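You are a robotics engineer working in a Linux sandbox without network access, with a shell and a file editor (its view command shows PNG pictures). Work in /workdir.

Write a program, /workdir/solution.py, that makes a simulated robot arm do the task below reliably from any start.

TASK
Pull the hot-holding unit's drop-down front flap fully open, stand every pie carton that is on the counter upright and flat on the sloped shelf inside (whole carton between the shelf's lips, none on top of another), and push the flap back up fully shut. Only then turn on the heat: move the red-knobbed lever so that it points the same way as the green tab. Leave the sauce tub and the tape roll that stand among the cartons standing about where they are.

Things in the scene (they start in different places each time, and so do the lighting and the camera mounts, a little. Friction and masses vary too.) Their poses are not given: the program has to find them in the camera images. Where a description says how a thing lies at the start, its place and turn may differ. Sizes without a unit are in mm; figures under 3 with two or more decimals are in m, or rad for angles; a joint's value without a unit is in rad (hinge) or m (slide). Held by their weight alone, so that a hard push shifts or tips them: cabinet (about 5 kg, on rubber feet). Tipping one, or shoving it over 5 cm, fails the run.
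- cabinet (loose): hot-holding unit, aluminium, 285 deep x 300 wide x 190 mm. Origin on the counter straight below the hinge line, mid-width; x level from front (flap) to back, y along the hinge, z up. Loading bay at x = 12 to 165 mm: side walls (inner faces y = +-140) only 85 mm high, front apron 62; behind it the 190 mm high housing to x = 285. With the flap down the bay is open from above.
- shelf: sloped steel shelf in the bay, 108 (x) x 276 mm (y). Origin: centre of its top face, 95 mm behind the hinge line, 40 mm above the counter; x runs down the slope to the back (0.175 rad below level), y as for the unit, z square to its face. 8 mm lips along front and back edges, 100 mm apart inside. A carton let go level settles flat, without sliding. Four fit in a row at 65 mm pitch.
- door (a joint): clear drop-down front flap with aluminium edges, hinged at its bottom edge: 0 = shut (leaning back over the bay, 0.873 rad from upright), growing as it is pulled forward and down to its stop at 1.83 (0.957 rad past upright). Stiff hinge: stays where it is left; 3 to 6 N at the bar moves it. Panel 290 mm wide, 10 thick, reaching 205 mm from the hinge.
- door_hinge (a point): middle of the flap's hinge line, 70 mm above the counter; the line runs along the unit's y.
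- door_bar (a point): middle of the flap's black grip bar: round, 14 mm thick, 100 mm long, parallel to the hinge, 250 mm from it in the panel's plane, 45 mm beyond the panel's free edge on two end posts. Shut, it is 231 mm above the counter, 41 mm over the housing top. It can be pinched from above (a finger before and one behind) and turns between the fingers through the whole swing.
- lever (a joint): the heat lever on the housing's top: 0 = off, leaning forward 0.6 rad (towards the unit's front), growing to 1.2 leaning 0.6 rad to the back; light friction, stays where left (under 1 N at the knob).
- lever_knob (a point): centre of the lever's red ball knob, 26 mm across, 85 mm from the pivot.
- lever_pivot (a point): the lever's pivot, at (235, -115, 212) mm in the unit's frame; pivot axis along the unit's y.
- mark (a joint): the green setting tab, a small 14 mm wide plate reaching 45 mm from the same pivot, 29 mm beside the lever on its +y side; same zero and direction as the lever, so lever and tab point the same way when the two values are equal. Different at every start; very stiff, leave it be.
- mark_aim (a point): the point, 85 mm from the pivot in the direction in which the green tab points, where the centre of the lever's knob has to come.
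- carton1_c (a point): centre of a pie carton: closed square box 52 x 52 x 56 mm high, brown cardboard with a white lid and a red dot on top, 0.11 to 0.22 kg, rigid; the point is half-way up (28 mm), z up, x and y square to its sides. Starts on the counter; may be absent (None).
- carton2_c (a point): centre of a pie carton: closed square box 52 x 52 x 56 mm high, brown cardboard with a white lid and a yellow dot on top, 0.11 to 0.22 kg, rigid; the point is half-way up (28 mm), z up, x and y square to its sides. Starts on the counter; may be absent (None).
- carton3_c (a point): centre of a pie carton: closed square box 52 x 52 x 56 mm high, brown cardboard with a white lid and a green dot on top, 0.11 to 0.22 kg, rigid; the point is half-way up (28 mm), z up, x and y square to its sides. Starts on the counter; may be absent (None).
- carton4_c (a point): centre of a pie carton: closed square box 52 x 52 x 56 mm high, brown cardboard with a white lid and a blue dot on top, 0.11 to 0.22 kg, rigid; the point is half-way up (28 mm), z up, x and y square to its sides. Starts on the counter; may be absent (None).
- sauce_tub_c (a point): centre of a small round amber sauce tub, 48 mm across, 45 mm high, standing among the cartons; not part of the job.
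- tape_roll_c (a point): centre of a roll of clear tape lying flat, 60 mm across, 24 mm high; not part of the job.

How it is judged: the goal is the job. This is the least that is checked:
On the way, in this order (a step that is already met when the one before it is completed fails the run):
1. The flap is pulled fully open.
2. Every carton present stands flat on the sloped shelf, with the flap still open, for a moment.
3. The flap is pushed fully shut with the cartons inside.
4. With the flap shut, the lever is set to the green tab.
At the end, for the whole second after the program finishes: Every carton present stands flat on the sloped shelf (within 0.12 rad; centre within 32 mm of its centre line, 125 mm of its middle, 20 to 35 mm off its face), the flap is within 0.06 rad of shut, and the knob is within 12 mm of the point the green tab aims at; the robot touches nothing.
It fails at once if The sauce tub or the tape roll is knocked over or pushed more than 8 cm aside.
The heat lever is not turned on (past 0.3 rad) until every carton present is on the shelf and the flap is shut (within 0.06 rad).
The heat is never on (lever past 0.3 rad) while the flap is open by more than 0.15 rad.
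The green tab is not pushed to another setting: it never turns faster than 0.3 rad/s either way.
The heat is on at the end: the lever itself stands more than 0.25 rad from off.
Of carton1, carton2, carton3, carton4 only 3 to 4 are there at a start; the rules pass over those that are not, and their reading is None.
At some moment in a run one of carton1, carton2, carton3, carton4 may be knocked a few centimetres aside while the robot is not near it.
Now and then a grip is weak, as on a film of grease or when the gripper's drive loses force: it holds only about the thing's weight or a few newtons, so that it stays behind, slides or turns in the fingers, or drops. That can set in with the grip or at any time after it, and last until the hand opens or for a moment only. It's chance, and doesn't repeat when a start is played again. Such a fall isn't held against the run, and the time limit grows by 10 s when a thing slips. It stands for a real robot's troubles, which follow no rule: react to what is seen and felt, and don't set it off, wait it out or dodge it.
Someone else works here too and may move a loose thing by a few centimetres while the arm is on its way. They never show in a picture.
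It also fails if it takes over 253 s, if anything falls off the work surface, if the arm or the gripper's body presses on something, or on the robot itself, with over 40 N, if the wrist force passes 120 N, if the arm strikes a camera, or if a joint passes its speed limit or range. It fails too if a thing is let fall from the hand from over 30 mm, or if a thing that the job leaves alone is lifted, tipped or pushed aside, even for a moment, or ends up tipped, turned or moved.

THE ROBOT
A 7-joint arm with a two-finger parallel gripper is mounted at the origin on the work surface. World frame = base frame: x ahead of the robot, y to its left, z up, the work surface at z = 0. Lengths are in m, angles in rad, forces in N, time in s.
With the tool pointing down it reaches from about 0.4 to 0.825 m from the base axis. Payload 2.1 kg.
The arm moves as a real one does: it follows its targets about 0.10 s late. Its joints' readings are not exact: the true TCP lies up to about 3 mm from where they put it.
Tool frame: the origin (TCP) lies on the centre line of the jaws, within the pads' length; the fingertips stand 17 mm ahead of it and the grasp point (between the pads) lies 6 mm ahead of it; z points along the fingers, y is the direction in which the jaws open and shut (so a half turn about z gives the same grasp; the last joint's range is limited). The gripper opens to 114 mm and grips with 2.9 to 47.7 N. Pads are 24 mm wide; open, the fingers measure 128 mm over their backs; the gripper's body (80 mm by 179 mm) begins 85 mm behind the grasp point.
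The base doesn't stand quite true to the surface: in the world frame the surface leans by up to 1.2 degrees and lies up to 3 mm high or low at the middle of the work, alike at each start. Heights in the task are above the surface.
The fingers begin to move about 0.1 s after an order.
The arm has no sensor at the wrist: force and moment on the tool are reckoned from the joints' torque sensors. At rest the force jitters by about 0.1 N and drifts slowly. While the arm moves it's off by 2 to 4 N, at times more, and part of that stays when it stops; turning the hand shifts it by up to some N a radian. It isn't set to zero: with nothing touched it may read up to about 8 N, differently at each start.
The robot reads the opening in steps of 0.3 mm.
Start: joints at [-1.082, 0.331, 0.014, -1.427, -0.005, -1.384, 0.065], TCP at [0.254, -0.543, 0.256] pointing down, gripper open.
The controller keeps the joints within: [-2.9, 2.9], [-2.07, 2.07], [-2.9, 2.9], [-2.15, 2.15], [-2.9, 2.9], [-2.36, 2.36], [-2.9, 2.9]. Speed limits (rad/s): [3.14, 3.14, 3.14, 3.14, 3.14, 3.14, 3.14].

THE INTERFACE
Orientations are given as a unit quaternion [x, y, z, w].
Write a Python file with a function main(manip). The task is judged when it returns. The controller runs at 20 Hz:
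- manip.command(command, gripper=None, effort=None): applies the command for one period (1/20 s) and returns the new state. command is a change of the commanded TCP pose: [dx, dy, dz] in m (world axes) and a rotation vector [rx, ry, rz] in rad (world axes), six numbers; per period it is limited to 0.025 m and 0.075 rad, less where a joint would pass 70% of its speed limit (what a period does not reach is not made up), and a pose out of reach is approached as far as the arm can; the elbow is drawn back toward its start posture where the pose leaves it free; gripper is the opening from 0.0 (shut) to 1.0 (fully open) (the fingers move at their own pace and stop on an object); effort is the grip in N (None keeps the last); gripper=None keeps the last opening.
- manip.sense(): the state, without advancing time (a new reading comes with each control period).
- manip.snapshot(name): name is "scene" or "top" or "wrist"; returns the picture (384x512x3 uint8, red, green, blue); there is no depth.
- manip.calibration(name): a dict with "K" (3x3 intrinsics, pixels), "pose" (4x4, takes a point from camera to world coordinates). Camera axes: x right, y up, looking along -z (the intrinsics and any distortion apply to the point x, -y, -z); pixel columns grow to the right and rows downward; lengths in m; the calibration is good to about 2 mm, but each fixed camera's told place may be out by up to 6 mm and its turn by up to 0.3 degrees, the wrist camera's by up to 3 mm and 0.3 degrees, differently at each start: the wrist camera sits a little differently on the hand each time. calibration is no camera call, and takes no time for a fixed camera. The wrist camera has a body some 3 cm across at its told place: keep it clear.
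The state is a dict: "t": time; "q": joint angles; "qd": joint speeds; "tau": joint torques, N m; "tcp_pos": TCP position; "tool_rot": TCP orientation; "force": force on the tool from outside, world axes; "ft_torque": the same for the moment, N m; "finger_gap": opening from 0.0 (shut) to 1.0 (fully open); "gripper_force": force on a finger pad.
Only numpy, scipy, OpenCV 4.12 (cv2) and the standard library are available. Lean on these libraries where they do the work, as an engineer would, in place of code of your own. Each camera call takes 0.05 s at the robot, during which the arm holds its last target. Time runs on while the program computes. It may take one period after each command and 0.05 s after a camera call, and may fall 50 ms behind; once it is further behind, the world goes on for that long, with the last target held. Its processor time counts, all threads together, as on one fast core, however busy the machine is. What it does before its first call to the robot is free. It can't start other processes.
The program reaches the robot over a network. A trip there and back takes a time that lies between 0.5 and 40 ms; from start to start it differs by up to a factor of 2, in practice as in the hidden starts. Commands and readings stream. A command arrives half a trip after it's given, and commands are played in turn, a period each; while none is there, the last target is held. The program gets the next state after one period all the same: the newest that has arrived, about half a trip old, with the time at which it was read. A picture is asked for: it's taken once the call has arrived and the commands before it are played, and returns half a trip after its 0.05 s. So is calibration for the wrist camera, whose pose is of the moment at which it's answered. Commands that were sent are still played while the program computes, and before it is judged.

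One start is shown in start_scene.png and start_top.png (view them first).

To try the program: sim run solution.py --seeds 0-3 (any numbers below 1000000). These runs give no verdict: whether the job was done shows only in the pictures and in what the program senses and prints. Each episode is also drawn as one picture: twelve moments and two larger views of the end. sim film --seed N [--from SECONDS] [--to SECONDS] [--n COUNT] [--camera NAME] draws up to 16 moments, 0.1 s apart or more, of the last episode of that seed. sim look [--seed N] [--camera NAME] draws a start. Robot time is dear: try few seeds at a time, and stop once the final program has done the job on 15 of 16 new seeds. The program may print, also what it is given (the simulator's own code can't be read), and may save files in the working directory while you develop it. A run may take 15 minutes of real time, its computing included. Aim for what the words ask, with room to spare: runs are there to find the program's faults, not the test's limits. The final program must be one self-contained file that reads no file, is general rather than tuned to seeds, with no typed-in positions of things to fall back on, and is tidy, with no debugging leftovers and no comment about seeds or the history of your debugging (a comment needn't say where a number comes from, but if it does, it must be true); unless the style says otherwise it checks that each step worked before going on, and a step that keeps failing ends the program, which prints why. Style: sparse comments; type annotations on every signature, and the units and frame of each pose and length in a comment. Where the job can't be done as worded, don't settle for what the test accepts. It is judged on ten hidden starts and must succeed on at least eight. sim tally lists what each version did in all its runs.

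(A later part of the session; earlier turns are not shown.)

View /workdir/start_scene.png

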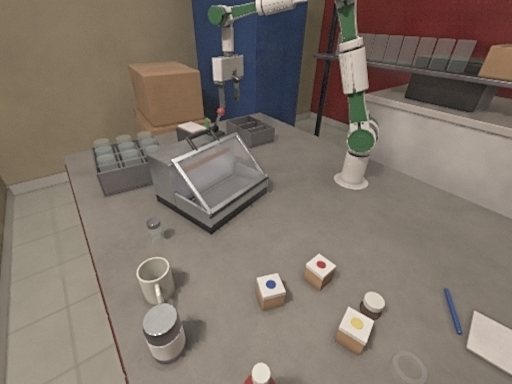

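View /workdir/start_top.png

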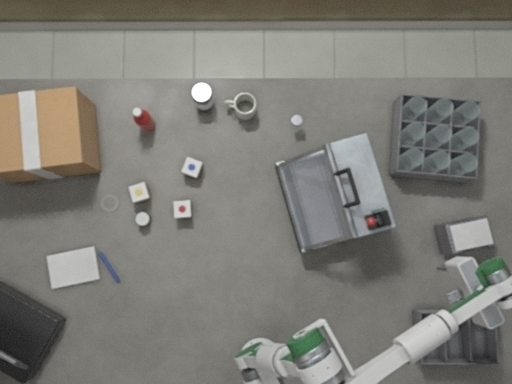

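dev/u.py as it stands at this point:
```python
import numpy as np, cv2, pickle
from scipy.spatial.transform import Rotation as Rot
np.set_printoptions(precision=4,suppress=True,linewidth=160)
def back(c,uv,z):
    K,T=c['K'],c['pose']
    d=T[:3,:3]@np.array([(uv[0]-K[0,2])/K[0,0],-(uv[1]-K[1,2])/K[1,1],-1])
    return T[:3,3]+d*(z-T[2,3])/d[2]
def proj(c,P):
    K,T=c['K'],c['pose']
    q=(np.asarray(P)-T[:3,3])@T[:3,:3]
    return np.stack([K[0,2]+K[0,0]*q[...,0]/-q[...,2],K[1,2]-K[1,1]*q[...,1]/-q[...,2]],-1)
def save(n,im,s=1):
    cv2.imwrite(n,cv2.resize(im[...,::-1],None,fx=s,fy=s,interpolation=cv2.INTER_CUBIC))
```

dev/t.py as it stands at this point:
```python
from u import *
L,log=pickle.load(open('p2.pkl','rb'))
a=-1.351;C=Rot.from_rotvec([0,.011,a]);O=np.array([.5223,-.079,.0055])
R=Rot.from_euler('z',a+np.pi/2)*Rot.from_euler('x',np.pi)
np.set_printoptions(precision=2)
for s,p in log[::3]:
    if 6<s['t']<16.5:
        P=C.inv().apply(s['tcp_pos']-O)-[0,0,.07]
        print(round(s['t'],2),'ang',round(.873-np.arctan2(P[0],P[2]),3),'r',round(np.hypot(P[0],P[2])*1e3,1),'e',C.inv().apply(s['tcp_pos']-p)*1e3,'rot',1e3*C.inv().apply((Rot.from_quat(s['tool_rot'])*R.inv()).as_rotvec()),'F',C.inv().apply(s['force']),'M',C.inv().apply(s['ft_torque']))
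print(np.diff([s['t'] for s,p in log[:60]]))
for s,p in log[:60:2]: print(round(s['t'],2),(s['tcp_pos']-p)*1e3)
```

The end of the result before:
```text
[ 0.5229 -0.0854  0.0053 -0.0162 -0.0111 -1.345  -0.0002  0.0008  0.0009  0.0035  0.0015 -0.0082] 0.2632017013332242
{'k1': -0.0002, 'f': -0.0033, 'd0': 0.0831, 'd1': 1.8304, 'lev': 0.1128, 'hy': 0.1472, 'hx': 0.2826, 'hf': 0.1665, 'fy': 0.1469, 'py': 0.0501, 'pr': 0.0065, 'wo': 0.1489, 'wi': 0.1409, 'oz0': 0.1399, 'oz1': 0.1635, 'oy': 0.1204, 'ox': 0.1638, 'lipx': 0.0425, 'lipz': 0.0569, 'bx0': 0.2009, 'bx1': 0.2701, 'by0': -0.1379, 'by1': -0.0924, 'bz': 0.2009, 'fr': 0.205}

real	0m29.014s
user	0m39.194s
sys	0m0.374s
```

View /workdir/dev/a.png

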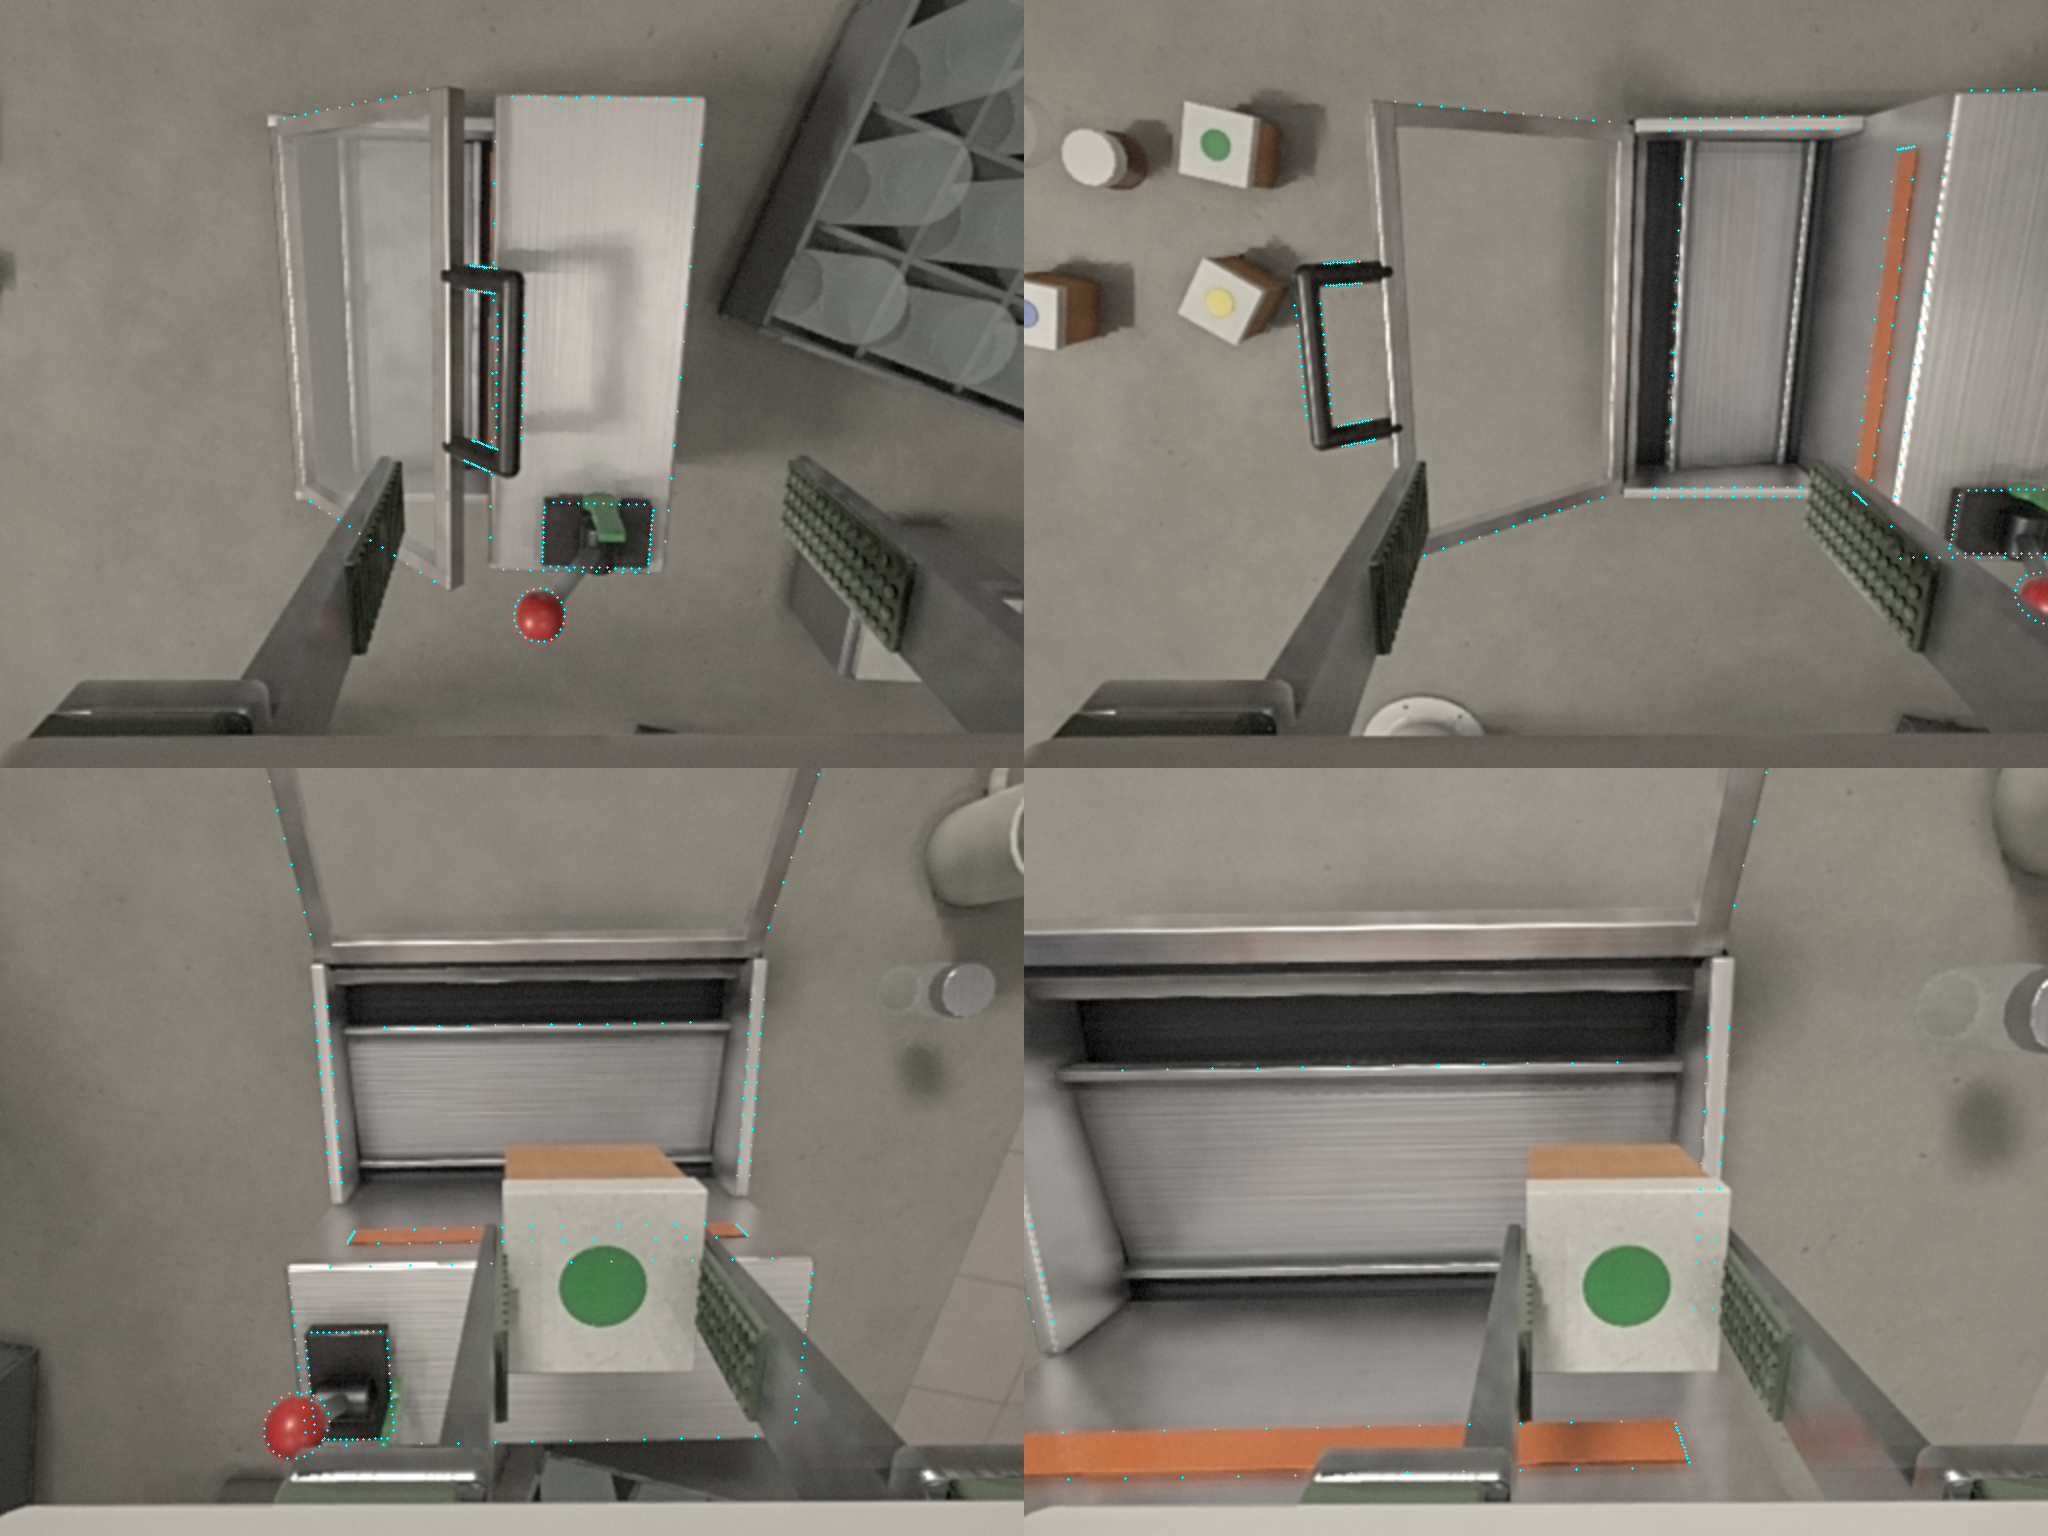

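```bash
cd /workdir/dev; cat > part1.py <<'E'
"""Load the pie cartons into the hot-holding unit, shut its flap and set its heat lever.

Lengths are in m, angles in rad, forces in N. A pose is a 4x4 matrix into the frame named beside it.
Frames: world (robot base), unit (on the counter below the hinge, x to the back, y along the hinge),
tool (TCP, z along the fingers, y across the jaws), carton (centre, z through the lid).
"""
from dataclasses import dataclass, replace
from itertools import combinations, product
from typing import Any, Callable, Iterable, Optional, Sequence

import cv2
import numpy as np
from scipy.optimize import least_squares
from scipy.spatial.transform import Rotation

Array = np.ndarray
X, Y, Z = np.eye(3)

# The unit: m in the unit frame, rad.
HINGE = np.array([0.0, 0.0, 0.070])
FLAP_LEAN, FLAP_OPEN = 0.873, 1.83
BAR_REACH, BAR_RADIUS = 0.250, 0.007
PIVOT = np.array([0.235, -0.115, 0.212])
LEVER_LEAN, LEVER_RANGE = 0.6, 1.2
KNOB_REACH, KNOB_RADIUS = 0.085, 0.013
TAB_Y, TAB_REACH = -0.086, 0.045
SHELF_CENTRE, SHELF_SLOPE = np.array([0.095, 0.0, 0.040]), 0.175
LIP_HALF_GAP, WALL_Y = 0.050, 0.140
SOLIDS = np.array([[[0.169, -0.146, 0.0], [0.281, 0.146, 0.186]],  # boxes that hide edges: low and high corner
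                   [[0.014, 0.142, 0.0], [0.165, 0.148, 0.083]],
                   [[0.014, -0.148, 0.0], [0.165, -0.142, 0.083]]])

# A carton: m in the carton frame.
HALF = np.array([0.026, 0.026, 0.028])
LID_DEPTH, DOT_RADIUS = 0.008, 0.011

# The hand: m in the tool frame.
FULL_GAP, FINGERTIP, FINGER_THICKNESS, PAD_HALF_WIDTH = 0.114, 0.017, 0.008, 0.012
BODY_HALF, BODY_START, BODY_END = np.array([0.040, 0.090]), -0.079, -0.190

# RGB weights that are higher on the inner side of an edge; ANY takes a step of either sign.
ANY, DARK = np.zeros(3), np.full(3, -1 / 3)
RED, GREEN, BLUE = 1.5 * np.eye(3) - 0.5
BROWN = np.array([1.0, 0.0, -1.0])
DOTS = {"red": (RED, 0.0, 13.0), "yellow": (-BLUE, 54.0, 14.0),  # weights, hue and its tolerance in degrees
        "green": (GREEN, 128.0, 35.0), "blue": (BLUE, 225.0, 30.0)}
FIXED, FLAP, LEVER = range(3)


class Failure(Exception):
    """A step that could not be completed."""


def make_pose(position: Sequence[float], rotation: Rotation) -> Array:
    pose = np.eye(4)
    pose[:3, :3], pose[:3, 3] = rotation.as_matrix(), position
    return pose


def transform(pose: Array, points: Any) -> Array:
    return np.asarray(points) @ pose[:3, :3].T + pose[:3, 3]


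def normalised(vectors: Array) -> Array:
    return vectors / (np.linalg.norm(vectors, axis=-1, keepdims=True) + 1e-12)


def swung(angle: float) -> Array:
    """Direction in the unit frame that leans `angle` from upright to the back."""
    return np.array([np.sin(angle), 0.0, np.cos(angle)])


def box_corners(low: Sequence[float], high: Sequence[float]) -> Array:
    return np.array(list(product(*zip(low, high))))


class View:
    """A picture with its camera; `pose` is camera to world."""

    def __init__(self, picture: Array, intrinsics: Array, pose: Array) -> None:
        self.rgb = cv2.GaussianBlur(picture.astype(np.float32), (0, 0), 0.7)
        self.focal, self.centre = intrinsics[0, 0], intrinsics[:2, 2]
        self.pose, self.eye = pose, pose[:3, 3]
        self.hidden = np.zeros(picture.shape[:2], np.uint8)
        neutral = np.median(self.rgb[::4, ::4].reshape(-1, 3), axis=0)
        balanced = self.rgb * (neutral.mean() / neutral) / 255
        self.hue, self.saturation, self.value = cv2.split(cv2.cvtColor(balanced, cv2.COLOR_RGB2HSV))

    def project(self, points: Array) -> Array:
        """Pixels of points (m, world)."""
        local = (points - self.eye) @ self.pose[:3, :3]
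        return self.centre + self.focal * local[..., :2] * [1, -1] / np.maximum(-local[..., 2:], 1e-3)

    def rays(self, pixels: Array) -> Array:
        """World directions through pixels, scaled to a depth of 1 m."""
        flat = (np.asarray(pixels) - self.centre) / self.focal * [1, -1]
        return flat @ self.pose[:3, :2].T - self.pose[:3, 2]

    def on_plane(self, pixels: Array, point: Array, normal: Array = Z) -> Array:
        """Where the pixels' rays meet a plane (m, world)."""
        rays = self.rays(pixels)
        return self.eye + rays * ((point - self.eye) @ normal / (rays @ normal))[..., None]

    def outline(self, points: Array) -> Array:
        """Mask of the convex hull of points (m, world)."""
        mask = np.zeros_like(self.hidden)
        return cv2.fillConvexPoly(mask, cv2.convexHull(np.round(self.project(points)).astype(np.int32)), 1)

    def shows(self, pixels: Array) -> Array:
        return sample(1 - self.hidden, pixels.reshape(-1, 1, 2)).reshape(pixels.shape[:-1]) > 0

    def coloured(self, name: str, saturation: float = 0.18) -> Array:
        _, hue, tolerance = DOTS[name]
        near = np.abs((self.hue - hue + 180) % 360 - 180) < tolerance
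        return (near & (self.saturation > saturation) & (self.value > 0.12) & (self.hidden == 0)).astype(np.uint8)


def sample(image: Array, pixels: Array, border: int = cv2.BORDER_CONSTANT) -> Array:
    return cv2.remap(image, pixels.astype(np.float32), None, cv2.INTER_LINEAR, borderMode=border)


def blobs(mask: Array, least_area: int) -> list[Array]:
    """The pixels of each connected region."""
    count, labels, stats, _ = cv2.connectedComponentsWithStats(mask)
    regions = []
    for label in range(1, count):
        left, top, width, height, area = stats[label]
        if area >= least_area:
            regions.append(np.argwhere(labels[top:top + height, left:left + width] == label)[:, ::-1] + [left, top])
    return regions


@dataclass
class Edges:
    """Points on a model's edges (m, the model's frame), with directions along and into the shape."""
    point: Array
    along: Array
    inward: Array
    tint: Array
    part: Array

    @staticmethod
    def line(start: Any, end: Any, inward: Any = Z, tint: Array = ANY, part: int = FIXED, count: int = 10) -> "Edges":
        start, end = np.asarray(start), np.asarray(end)
        along, inward, tint = (np.tile(v, (count, 1)) for v in (normalised(end - start), inward, tint))
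        points = start + np.linspace(0.08, 0.92, count)[:, None] * (end - start)
        return Edges(points, along, inward, tint, np.full(count, part))

    @staticmethod
    def circle(centre: Array, axis: Array, radius: float, tint: Array, part: int = FIXED, count: int = 20) -> "Edges":
        first = normalised(np.cross(axis, [0.8, 0.6, 0.0]))
        turn = np.linspace(0, 2 * np.pi, count, endpoint=False)[:, None]
        out = np.cos(turn) * first + np.sin(turn) * np.cross(axis, first)
        return Edges(centre + radius * out, np.cross(axis, out), -out, np.tile(tint, (count, 1)), np.full(count, part))

    @staticmethod
    def join(pieces: Iterable["Edges"]) -> "Edges":
        return Edges(*(np.concatenate(columns) for columns in zip(*(vars(piece).values() for piece in pieces))))

    def select(self, keep: Array) -> "Edges":
        return Edges(*(column[keep] for column in vars(self).values()))

    def seen(self, view: View, pose: Array) -> tuple[Array, Array]:
        """Pixels and inward normals in the picture, for the model at `pose` (world)."""
        pixels, ahead, inside = (view.project(transform(pose, self.point + 1e-3 * step))
                                 for step in (0, self.along, self.inward))
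        normals = normalised(ahead - pixels)[:, ::-1] * [1, -1]
        return pixels, normals * np.where(np.sum(normals * (inside - pixels), axis=1) < 0, -1, 1)[:, None]

    def contrast(self, image: Array, pixels: Array, across: Array) -> Array:
        """Step in the picture over each edge; `pixels` holds one row of edge points per trial."""
        step = sample(image, pixels + across, cv2.BORDER_REPLICATE) - sample(image, pixels - across, cv2.BORDER_REPLICATE)
        return np.where(self.tint.any(axis=1), np.einsum("tnc,nc->tn", step, self.tint), np.abs(step.mean(axis=2)))


def match(view: View, edges: Edges, pose: Array, reach: float, shifts: Optional[Array] = None) -> Array:
    """Agreement (-1 to 1) of edges with the picture, to within `reach` pixels, for each shift (m, world)."""
    pixels, normals = edges.seen(view, pose)
    shown = view.shows(pixels)
    if shown.sum() < 8:
        return np.zeros(1 if shifts is None else len(shifts))
    edges = edges.select(shown)
    points = transform(pose, edges.point)[None]
    pixels = view.project(points if shifts is None else points + shifts[:, None])
    return np.tanh(edges.contrast(view.rgb, pixels, reach * normals[shown]) / 40).mean(axis=1)


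def pull_to_edges(view: View, edges: Edges, pose: Array, reach: float) -> tuple[Array, Array, Array, float]:
    """Per model point: found or not, the strongest edge within `reach` pixels, its normal; and the share found."""
    pixels, normals = edges.seen(view, pose)
    offsets = np.arange(-reach, reach + 0.01, 0.25)
    trials = pixels + offsets[:, None, None] * normals
    contrast = edges.contrast(view.rgb, trials, 0.75 * normals)
    best = np.argmax(contrast * (1 - 0.3 * (offsets[:, None] / reach) ** 2), axis=0)
    index, shown = np.arange(len(pixels)), view.shows(pixels)
    found = shown & (contrast[best, index] > 5) & (best > 0) & (best < len(offsets) - 1)
    return found, trials[best, index], normals, found.sum() / max(shown.sum(), 12)


def nudged(pose: Array, change: Array) -> Array:
    """`pose` shifted by change[:3] (m) and turned about its origin by change[3:6] (rad), both in world axes."""
    return make_pose(pose[:3, 3] + change[:3], Rotation.from_rotvec(change[3:6]) * Rotation.from_matrix(pose[:3, :3]))


def align(view: View, edges_at: Callable[[Array], Edges], pose: Array, spread: Array,
          reaches: Sequence[float]) -> tuple[Array, float]:
    """Fit a change of pose and of any joints (expected size `spread`); also returns the share of edges found."""
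    change = np.zeros(len(spread))
    for reach in reaches:
        edges = edges_at(change)
        found, targets, normals, _ = pull_to_edges(view, edges, nudged(pose, change), reach)
        edges, targets, normals, start = edges.select(found), targets[found], normals[found], change

        def misfit(trial: Array) -> Array:
            points = edges.point.copy()
            for part, origin, turn in zip((FLAP, LEVER), (HINGE, PIVOT), (trial - start)[6:] * [-1, 1][:len(trial) - 6]):
                moving = edges.part == part
                points[moving] += turn * np.cross(Y, points[moving] - origin)
            error = np.sum((view.project(transform(nudged(pose, trial), points)) - targets) * normals, axis=1)
            scale = max(0.6, reach / 4)
            return np.r_[np.sign(error) * scale * np.sqrt(np.log1p((error / scale) ** 2)), trial / spread]

        change = least_squares(misfit, change, x_scale=spread, max_nfev=6, ftol=1e-3).x
    return change, pull_to_edges(view, edges_at(change), nudged(pose, change), 1.75)[3]


@dataclass
class Unit:
    pose: Array  # unit to world
    flap: float
    lever: float

    @property
    def yaw(self) -> float:
        return float(np.arctan2(self.pose[1, 0], self.pose[0, 0]))

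    @property
    def shelf(self) -> Array:
        """Shelf to world."""
        return self.pose @ make_pose(SHELF_CENTRE, Rotation.from_rotvec(SHELF_SLOPE * Y))

    def to_world(self, points: Any) -> Array:
        return transform(self.pose, points)

    def from_world(self, points: Any) -> Array:
        return transform(np.linalg.inv(self.pose), points)

    def changed(self, change: Array) -> "Unit":
        return Unit(nudged(self.pose, change), self.flap + change[6], self.lever + change[7])


def bar_at(flap: float) -> Array:
    """Middle of the grip bar (m, unit frame)."""
    return HINGE + BAR_REACH * swung(FLAP_LEAN - flap)


def knob_at(lever: float) -> Array:
    """Centre of the knob (m, unit frame)."""
    return PIVOT + KNOB_REACH * swung(lever - LEVER_LEAN)


def rod_edges(start: Array, end: Array, radius: float, eye: Array, count: int) -> list[Edges]:
    side = normalised(np.cross(end - start, start - eye))
    return [Edges.line(start + radius * s, end + radius * s, -s, DARK, FLAP, count) for s in (side, -side)]


def flap_edges(flap: float, eye: Array) -> Edges:
    """The grip bar, its posts and the panel's sides as seen from `eye` (m, unit frame)."""
    out, face = swung(FLAP_LEAN - flap), swung(FLAP_LEAN - flap + np.pi / 2)
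    face = 0.005 * face * np.sign(face @ (eye - HINGE))
    pieces = rod_edges(bar_at(flap) - 0.042 * Y, bar_at(flap) + 0.042 * Y, BAR_RADIUS, eye, 12)
    for side in (-Y, Y):
        post, rim = HINGE + 0.050 * side, HINGE + 0.147 * side + face
        pieces += rod_edges(post + 0.212 * out, post + 0.242 * out, 0.0065, eye, 5)
        pieces.append(Edges.line(rim + 0.01 * out, rim + 0.205 * out, part=FLAP))
    return Edges.join(pieces)


def knob_edges(lever: float, eye: Array) -> Edges:
    return Edges.circle(knob_at(lever), normalised(eye - knob_at(lever)), KNOB_RADIUS, RED, LEVER)


def body_edges(flap: float, eye: Array) -> Edges:
    """The unit's fixed edges that can be seen from `eye` (m, unit frame)."""
    pieces = [Edges.line((x, -0.148, 0.190), (x, 0.148, 0.190), count=14) for x in (0.1665, 0.283)]
    for side in (-1, 1):
        pieces.append(Edges.line((0.165, side * 0.1475, 0.190), (0.285, side * 0.1475, 0.190)))
        for axis, along, half in ((X, Y, (0.035, 0.0225)), (Y, X, (0.0225, 0.035))):
            middle = np.array([0.235, -0.115, 0.201]) + side * half[0] * axis
            if side * axis @ (eye - middle) > 0:
                middle[2] = 0.190
            pieces.append(Edges.line(middle - half[1] * along, middle + half[1] * along, -side * axis, DARK, count=7))
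    if flap > 1.2:
        pieces.append(Edges.line((0.0425, -0.13, 0.057), (0.0425, 0.13, 0.057), -X, DARK, count=16))
        for side in (-1, 1):
            pieces += [Edges.line((0.012, side * y, 0.085), (0.165, side * y, 0.085), count=12) for y in (0.141, 0.149)]
            heater = np.array([0.164, 0.0, 0.1517])
            level, end = heater + side * 0.0118 * Z, heater + side * 0.1204 * Y
            pieces.append(Edges.line(level - 0.12 * Y, level + 0.12 * Y, -side * Z, RED, count=12))
            pieces.append(Edges.line(end - 0.01 * Z, end + 0.01 * Z, -side * Y, RED, count=6))
    edges = Edges.join(pieces)
    crossings = (SOLIDS[:, :, None] - edges.point) / (eye - edges.point + 1e-9)
    enter, leave = crossings.min(axis=1).max(axis=2), crossings.max(axis=1).min(axis=2)
    return edges.select(~((enter < leave) & (leave > 0)).any(axis=0))


def unit_edges(view: View, unit: Unit) -> Edges:
    eye = unit.from_world(view.eye)
    return Edges.join([body_edges(unit.flap, eye), flap_edges(unit.flap, eye), knob_edges(unit.lever, eye)])


def best_shift(view: View, unit: Unit, span: float, step: float, turns: Array, reach: float) -> tuple[float, Unit]:
    """Search shifts over the counter (m) and turns about the unit's middle; returns the best agreement and unit."""
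    grid = np.arange(-span, span + 1e-6, step)
    shifts = np.array(list(product(grid, grid, [0.0]))) @ unit.pose[:3, :3].T
    middle = np.array([0.16, 0.0, 0.0])
    best = (-1.0, unit)
    for turn in turns:
        rotation = Rotation.from_rotvec(turn * Z)
        pose = unit.pose @ make_pose(middle - rotation.apply(middle), rotation)
        scores = match(view, unit_edges(view, replace(unit, pose=pose)), pose, reach, shifts)
        if scores.max() > best[0]:
            pose[:3, 3] += shifts[scores.argmax()]
            best = (scores.max(), replace(unit, pose=pose))
    return best


def with_joints_found(view: View, unit: Unit) -> Unit:
    """Search the flap's and the lever's whole range; one that is out of sight keeps its value."""
    eye = unit.from_world(view.eye)
    for name, edges_at, limit in (("flap", flap_edges, FLAP_OPEN), ("lever", knob_edges, LEVER_RANGE)):
        values = np.arange(-0.03, limit + 0.04, 0.015)
        scores = []
        for value in values:
            edges = edges_at(value, eye)
            edges = edges.select(edges.tint.any(axis=1))
            scores.append(match(view, edges, unit.pose, 2.5)[0] * view.shows(edges.seen(view, unit.pose)[0]).mean())
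        if max(scores) > 0.3:
            unit = replace(unit, **{name: values[np.argmax(scores)]})
    return unit


def find_unit(view: View) -> Unit:
    """Locate the shut unit anywhere in the top picture by trying each red spot as its knob."""
    guesses = []
    for spot in blobs(view.coloured("red", 0.35), 15):
        if len(spot) > 250:
            continue
        knob = view.on_plane(spot.mean(axis=0), knob_at(0.0))
        for yaw in np.arange(-np.pi, np.pi, 0.07):
            rotation = Rotation.from_rotvec(yaw * Z)
            unit = Unit(make_pose(knob - rotation.apply(knob_at(0.0)), rotation), 0.0, 0.0)
            guesses.append(best_shift(view, unit, 0.016, 0.004, np.zeros(1), 1.5))
    score, unit = max(guesses, key=lambda guess: guess[0], default=(0.0, None))
    if score < 0.2:
        raise Failure("the unit is not to be seen in the top picture")
    return best_shift(view, with_joints_found(view, unit), 0.012, 0.003, np.linspace(-0.09, 0.09, 7), 1.2)[1]


def track_unit(view: View, unit: Unit, search_joints: bool, looseness: float = 1.0) -> Optional[Unit]:
    """Refit the unit to a wrist picture; it may have been moved by some cm since it was last seen."""
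    spread = np.r_[0.02, 0.02, looseness * np.array([0.003, 0.004, 0.004]), 0.1, 0.05, 0.1]
    starts = [unit, best_shift(view, unit, 0.054, 0.006, np.linspace(-0.15, 0.15, 7), 4.0)[1]]
    fits = []
    for start in starts:
        start = best_shift(view, start, 0.006, 0.002, np.linspace(-0.025, 0.025, 3), 2.0)[1]
        if search_joints:
            start = with_joints_found(view, start)
        change, share = align(view, lambda c: unit_edges(view, start.changed(c)), start.pose, spread, (5, 3, 2))
        fit = start.changed(change)
        fits.append((match(view, unit_edges(view, fit), fit.pose, 1.5)[0], share, fit))
    _, share, fit = max(fits, key=lambda entry: entry[0])
    DEBUG('unit', view, fit, [(round(float(a),2),round(float(b),2)) for a,b,_ in fits])
    return fit if share > 0.45 else None


def tab_setting(view: View, unit: Unit) -> Optional[float]:
    """The lever value at which the green tab stands."""
    spots = [unit.from_world(view.on_plane(spot, unit.to_world(TAB_Y * Y), unit.pose[:3, 1]))[:, ::2] - PIVOT[::2]
             for spot in blobs(view.coloured("green", 0.3), 100)]
    spots = [spot for spot in spots if np.linalg.norm(spot.mean(axis=0)) < TAB_REACH]
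    if not spots:
        return None
    plate = max(spots, key=len)
    middle = plate.mean(axis=0)
    axis = np.linalg.eigh(np.cov(plate.T))[1][:, 1]
    axis *= np.sign(axis @ middle)
    DEBUG('tab', view, np.arctan2(*axis)+LEVER_LEAN, np.arctan2(*middle)+LEVER_LEAN, len(plate))
    return float(np.arctan2(*axis)) + LEVER_LEAN if axis @ normalised(middle) > np.cos(0.25) else None


def carton_edges(view: View, pose: Array, name: str) -> Edges:
    """Outline, lid seam and dot of a carton at `pose` (world)."""
    eye = transform(np.linalg.inv(pose), view.eye)
    faces = [(axis * sign, sign * axis @ eye > axis @ HALF) for axis in (X, Y, Z) for sign in (1, -1)]
    pieces = []
    for (first, first_shown), (second, second_shown) in combinations(faces, 2):
        if first @ second == 0 and first_shown != second_shown:
            middle, along = (first + second) * HALF, np.cross(first, second) * HALF
            rim = middle[2] > 0
            if along[2]:
                middle, along = middle - LID_DEPTH / 2 * Z, along * (1 - LID_DEPTH / 2 / HALF[2])
            count = 9 if rim else 5
            pieces.append(Edges.line(middle - along, middle + along, -middle, ANY if rim else BROWN, count=count))
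    for normal, shown in faces[:4]:
        if shown:
            middle, along = (normal + Z) * HALF - LID_DEPTH * Z, np.cross(normal, Z) * HALF
            pieces.append(Edges.line(middle - along, middle + along, -Z, BROWN, count=7))
    if faces[4][1]:
        pieces.append(Edges.circle(HALF * Z, Z, DOT_RADIUS, DOTS[name][0]))
    return Edges.join(pieces)


def fit_carton(view: View, pose: Array, name: str, spread: Array, reaches: Sequence[float]) -> tuple[Array, float]:
    """Refined carton pose (world) and the share of its edges found."""
    change, share = align(view, lambda c: carton_edges(view, nudged(pose, c), name), pose, spread, reaches)
    return nudged(pose, change), share


def find_dots(view: View, name: str) -> list[tuple[Array, float]]:
    """Round spots of a colour with white all round them: centre and radius in pixels."""
    dots = []
    turn = np.linspace(0, 2 * np.pi, 24, endpoint=False)
    for spot in blobs(view.coloured(name), 12):
        strength = view.rgb[spot[:, 1], spot[:, 0]] @ DOTS[name][0]
        spot = spot[strength > 0.5 * np.percentile(strength, 80)]
        if len(spot) < 10:
            continue
        variances, axes = np.linalg.eigh(np.cov(spot.T))
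        radii, centre = 2 * np.sqrt(np.abs(variances)), spot.mean(axis=0)
        ring = (centre + 1.75 * (np.c_[np.cos(turn), np.sin(turn)] * radii) @ axes.T)[None]
        white = (sample(view.saturation, ring) < 0.2) & (sample(view.value, ring) > 0.8 * np.median(view.value[::4, ::4]))
        if radii[0] > 0.5 * radii[1] and len(spot) > 0.85 * np.pi * radii.prod() and white.mean() > 0.7:
            dots.append((centre, np.sqrt(radii.prod()) if radii[0] > 0.8 * radii[1] else radii[1]))
    return dots


def find_carton(view: View, name: str, unit: Unit, from_afar: bool = False) -> Optional[Array]:
    """Pose (world) of a carton whose lid shows. From afar it is taken to stand on the counter."""
    best, best_share = None, 0.6
    for centre, radius in find_dots(view, name):
        dot = view.eye + view.rays(centre) * view.focal * DOT_RADIUS / radius
        if from_afar:
            on_counter = view.on_plane(centre, unit.to_world(2 * HALF * Z))
            if abs(dot[2] - on_counter[2]) > 0.3 * (view.eye[2] - on_counter[2]):
                continue
            dot = on_counter
        x, y, z = unit.from_world(dot)
        in_unit = 0 < x < 0.3 and abs(y) < 0.16
        if in_unit and (from_afar or z > 0.19):
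            continue
        support = Rotation.from_matrix((unit.shelf if in_unit else unit.pose)[:3, :3])
        trials = [make_pose(dot - support.apply(HALF * Z), support * Rotation.from_rotvec(yaw * Z))
                  for yaw in np.arange(-np.pi / 4, np.pi / 4, 0.06)]
        reach = max(1.2, radius / 6)
        pose = max(trials, key=lambda trial: match(view, carton_edges(view, trial, name), trial, reach)[0])
        spread = np.array([0.02, 0.02, 1e-4, 1e-3, 1e-3, 0.3] if from_afar else [0.02, 0.02, 0.02, 0.08, 0.08, 0.3])
        pose, share = fit_carton(view, pose, name, spread, (2, 1.5) if from_afar else (6, 4, 2, 2))
        DEBUG('carton', view, name, pose, share, radius)
        if share > best_share:
            best, best_share = pose, share
    return best
E
cat > t.py <<'E'
import time,pickle,sys
from u import *
import builtins
builtins.DEBUG=lambda k,v,*a: print('   ',k,a[-1]) if k=='unit' else print('   ',k,a) if k=='tab' else None
from part1 import *
L1,_=pickle.load(open('p1.pkl','rb'));L2,_=pickle.load(open('p2.pkl','rb'))
def mk(l):
    n,im,c,s=l;v=View(im,c['K'],c['pose'])
    if n=='wrist':
        T=make_pose(s['tcp_pos'],Rotation.from_quat(s['tool_rot']));g=s['finger_gap']*.057
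        v.hidden[335:]=1
        for sg in(-1,1): v.hidden|=v.outline(transform(T,box_corners((-.015,sg*(g-.002),.02),(.015,sg*(g+.013),-.08))))
        if s['gripper_force']>5: v.hidden[180:310,245:360]=1
    return v
def show(u): return np.r_[u.pose[:3,3],u.pose[:2,2],u.yaw,u.flap,u.lever]
t=time.time();v=mk(L1[0]);u0=find_unit(v);print(show(u0),time.time()-t)
for n in DOTS: 
    p=find_carton(v,n,u0,True);print(n,None if p is None else p[:3,3])
u=None
for l in L1[3:11]:
    t=time.time();r=track_unit(mk(l),u or u0,True,1 if u else 3);u=u or r;print(r and show(r),time.time()-t);print(tab_setting(mk(l),r))
W2=[l for l in L2 if l[0]=='wrist']
u=replace(u,flap=1.8)
for i in (5,6,7,13,14,15,18,19):
    t=time.time();r=track_unit(mk(W2[i]),u,i==5);print(i,r and show(r),time.time()-t)
for l in L1[11:]+W2[8:10]+W2[18:]:
    if l[0]!='wrist':continue
    v=mk(l);t=time.time()
    for n in DOTS: 
        p=find_carton(v,n,u)
        if p is not None: print(n,p[:3,3],p[:2,2],np.arctan2(p[1,0],p[0,0]),find_dots(v,n)[0][1]*(-((p[:3,3]+.028*p[:3,2]-v.eye)@v.pose[:3,2]))/v.focal)
    print(time.time()-t)
E
OMP_NUM_THREADS=1 python3 t.py
```

```text
[ 0.5258 -0.0809 -0.      0.      0.     -1.3516  0.045   0.12  ] 0.9936537742614746
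red None
yellow None
green None
blue None
    unit [(0.68, 0.95), (0.68, 0.95)]
[ 0.5179 -0.0864  0.0042  0.      0.0166 -1.3297  0.08    0.1136] 0.5192396640777588
None
    unit [(0.68, 0.94), (0.68, 0.94)]
[ 0.5182 -0.0866  0.0046  0.0039  0.0148 -1.3338  0.0859  0.1136] 0.46578383445739746
    tab (np.float64(0.7733545934412754), np.float64(0.5656288763100621), 154)
0.7733545934412754
    unit [(0.71, 0.94), (0.71, 0.94)]
[ 0.518  -0.0855  0.005  -0.0008  0.0161 -1.3307  0.0801  0.1078] 0.4695727825164795
None
    unit [(0.64, 0.94), (0.64, 0.94)]
[ 0.5181 -0.0862  0.0051  0.0052  0.0168 -1.3394  0.0818  0.1222] 0.4832010269165039
    tab (np.float64(0.6339723939836741), np.float64(0.6091358312741624), 443)
0.6339723939836741
    unit [(0.7, 0.94), (0.7, 0.94)]
[ 0.5205 -0.0835  0.0042 -0.0003  0.0157 -1.3378  0.0833  0.1043] 0.47318577766418457
None
    unit [(0.74, 0.95), (0.74, 0.95)]
[ 0.5232 -0.0885  0.0032 -0.0007  0.0167 -1.3384  0.089   0.1105] 0.4850330352783203
None
    unit [(0.68, 0.92), (0.68, 0.92)]
[ 0.5243 -0.0883  0.0032 -0.0012  0.0173 -1.3386  0.087   0.1178] 0.4657604694366455
None
    unit [(0.66, 0.99), (0.66, 0.99)]
[ 0.5234 -0.0892  0.0037 -0.0002  0.0184 -1.3312  0.089   0.1136] 0.45317554473876953
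None
    unit [(0.8, 0.96), (0.81, 0.97)]
5 [ 0.5204 -0.087   0.0039  0.0001  0.0183 -1.3405  1.8285  0.1136] 0.5758194923400879
    unit [(0.79, 0.99), (0.79, 0.99)]
6 [ 0.5233 -0.088   0.0037 -0.001   0.0211 -1.3381  1.8268  0.1136] 0.20206379890441895
    unit [(0.8, 1.0), (0.8, 1.0)]
7 [ 0.5234 -0.0877  0.003   0.0001  0.0195 -1.3376  1.8216  0.1136] 0.1916513442993164
    unit [(0.77, 0.96), (0.77, 0.96)]
13 [ 0.5233 -0.0881  0.0037  0.0001  0.0172 -1.3384  1.8358  0.1363] 0.20839285850524902
    unit [(0.81, 0.97), (0.81, 0.97)]
14 [ 0.5234 -0.088   0.0033 -0.0002  0.0182 -1.338   1.8265  0.1136] 0.16103053092956543
    unit [(0.81, 0.98), (0.81, 0.98)]
15 [ 0.5236 -0.0881  0.004   0.0001  0.0175 -1.3351  1.826   0.1136] 0.1714634895324707
    unit [(0.82, 1.0), (0.82, 1.0)]
18 [ 0.5236 -0.0882  0.0039 -0.0001  0.0178 -1.3347  1.8249  0.1136] 0.17222213745117188
    unit [(0.8, 0.99), (0.8, 0.99)]
19 [ 0.5232 -0.088   0.0031  0.0003  0.0203 -1.338   1.8235  0.1136] 0.20225906372070312
yellow [0.464  0.2469 0.0389] [0.0094 0.0493] -1.8918821903372283 0.011642789544710649
green [0.584  0.2607 0.0342] [0.0086 0.0298] -1.5740009974054527 0.010838491396983726
blue [0.4183 0.4034 0.032 ] [ 0.0056 -0.0052] -1.5576364744470699 0.010947712187283392
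0.24726581573486328
yellow [0.4629 0.2467 0.0364] [0.034  0.0388] -1.8906743065464917 0.011381843094525222
green [0.583  0.2617 0.0357] [-0.0014  0.0017] -1.5779125286386357 0.0111032786963186
0.16977691650390625
yellow [0.4646 0.2485 0.038 ] [ 0.0283 -0.016 ] -1.9101578424914798 0.011716174500152558
green [0.5842 0.262  0.041 ] [-0.001   0.0128] -1.5717513197913873 0.011033401582623994
blue [ 0.4014  0.4216 -0.0065] [ 0.0143 -0.057 ] -1.0436799151574037 0.010340451788762913
0.34678196907043457
green [0.5833 0.2606 0.0325] [0.0356 0.0089] -1.577195386684188 0.011030373228173055
0.09872674942016602
green [0.5835 0.2608 0.0318] [ 0.0354 -0.0027] -1.5769894159419933 0.010975292915761494
0.10007119178771973
yellow [0.4641 0.2451 0.0322] [0.0261 0.0535] -1.8846709659743381 0.011572383614976783
green [0.5838 0.2601 0.0331] [0.0087 0.0531] -1.5804894224471047 0.01107819458036973
0.18636035919189453
yellow [0.4637 0.2449 0.0293] [0.0299 0.0461] -1.8876635380091251 0.011415998102887164
green [0.5838 0.2601 0.0299] [0.0213 0.0559] -1.582938515275605 0.011031009343910242
0.1989436149597168
green [ 0.638  -0.1584  0.0804] [ 0.0312 -0.1035] -1.3401782214265865 0.010583137622161355
0.10209393501281738
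green [ 0.6364 -0.1593  0.0823] [ 0.0041 -0.1168] -1.3422570026925837 0.010717195067079839
0.09882307052612305
```

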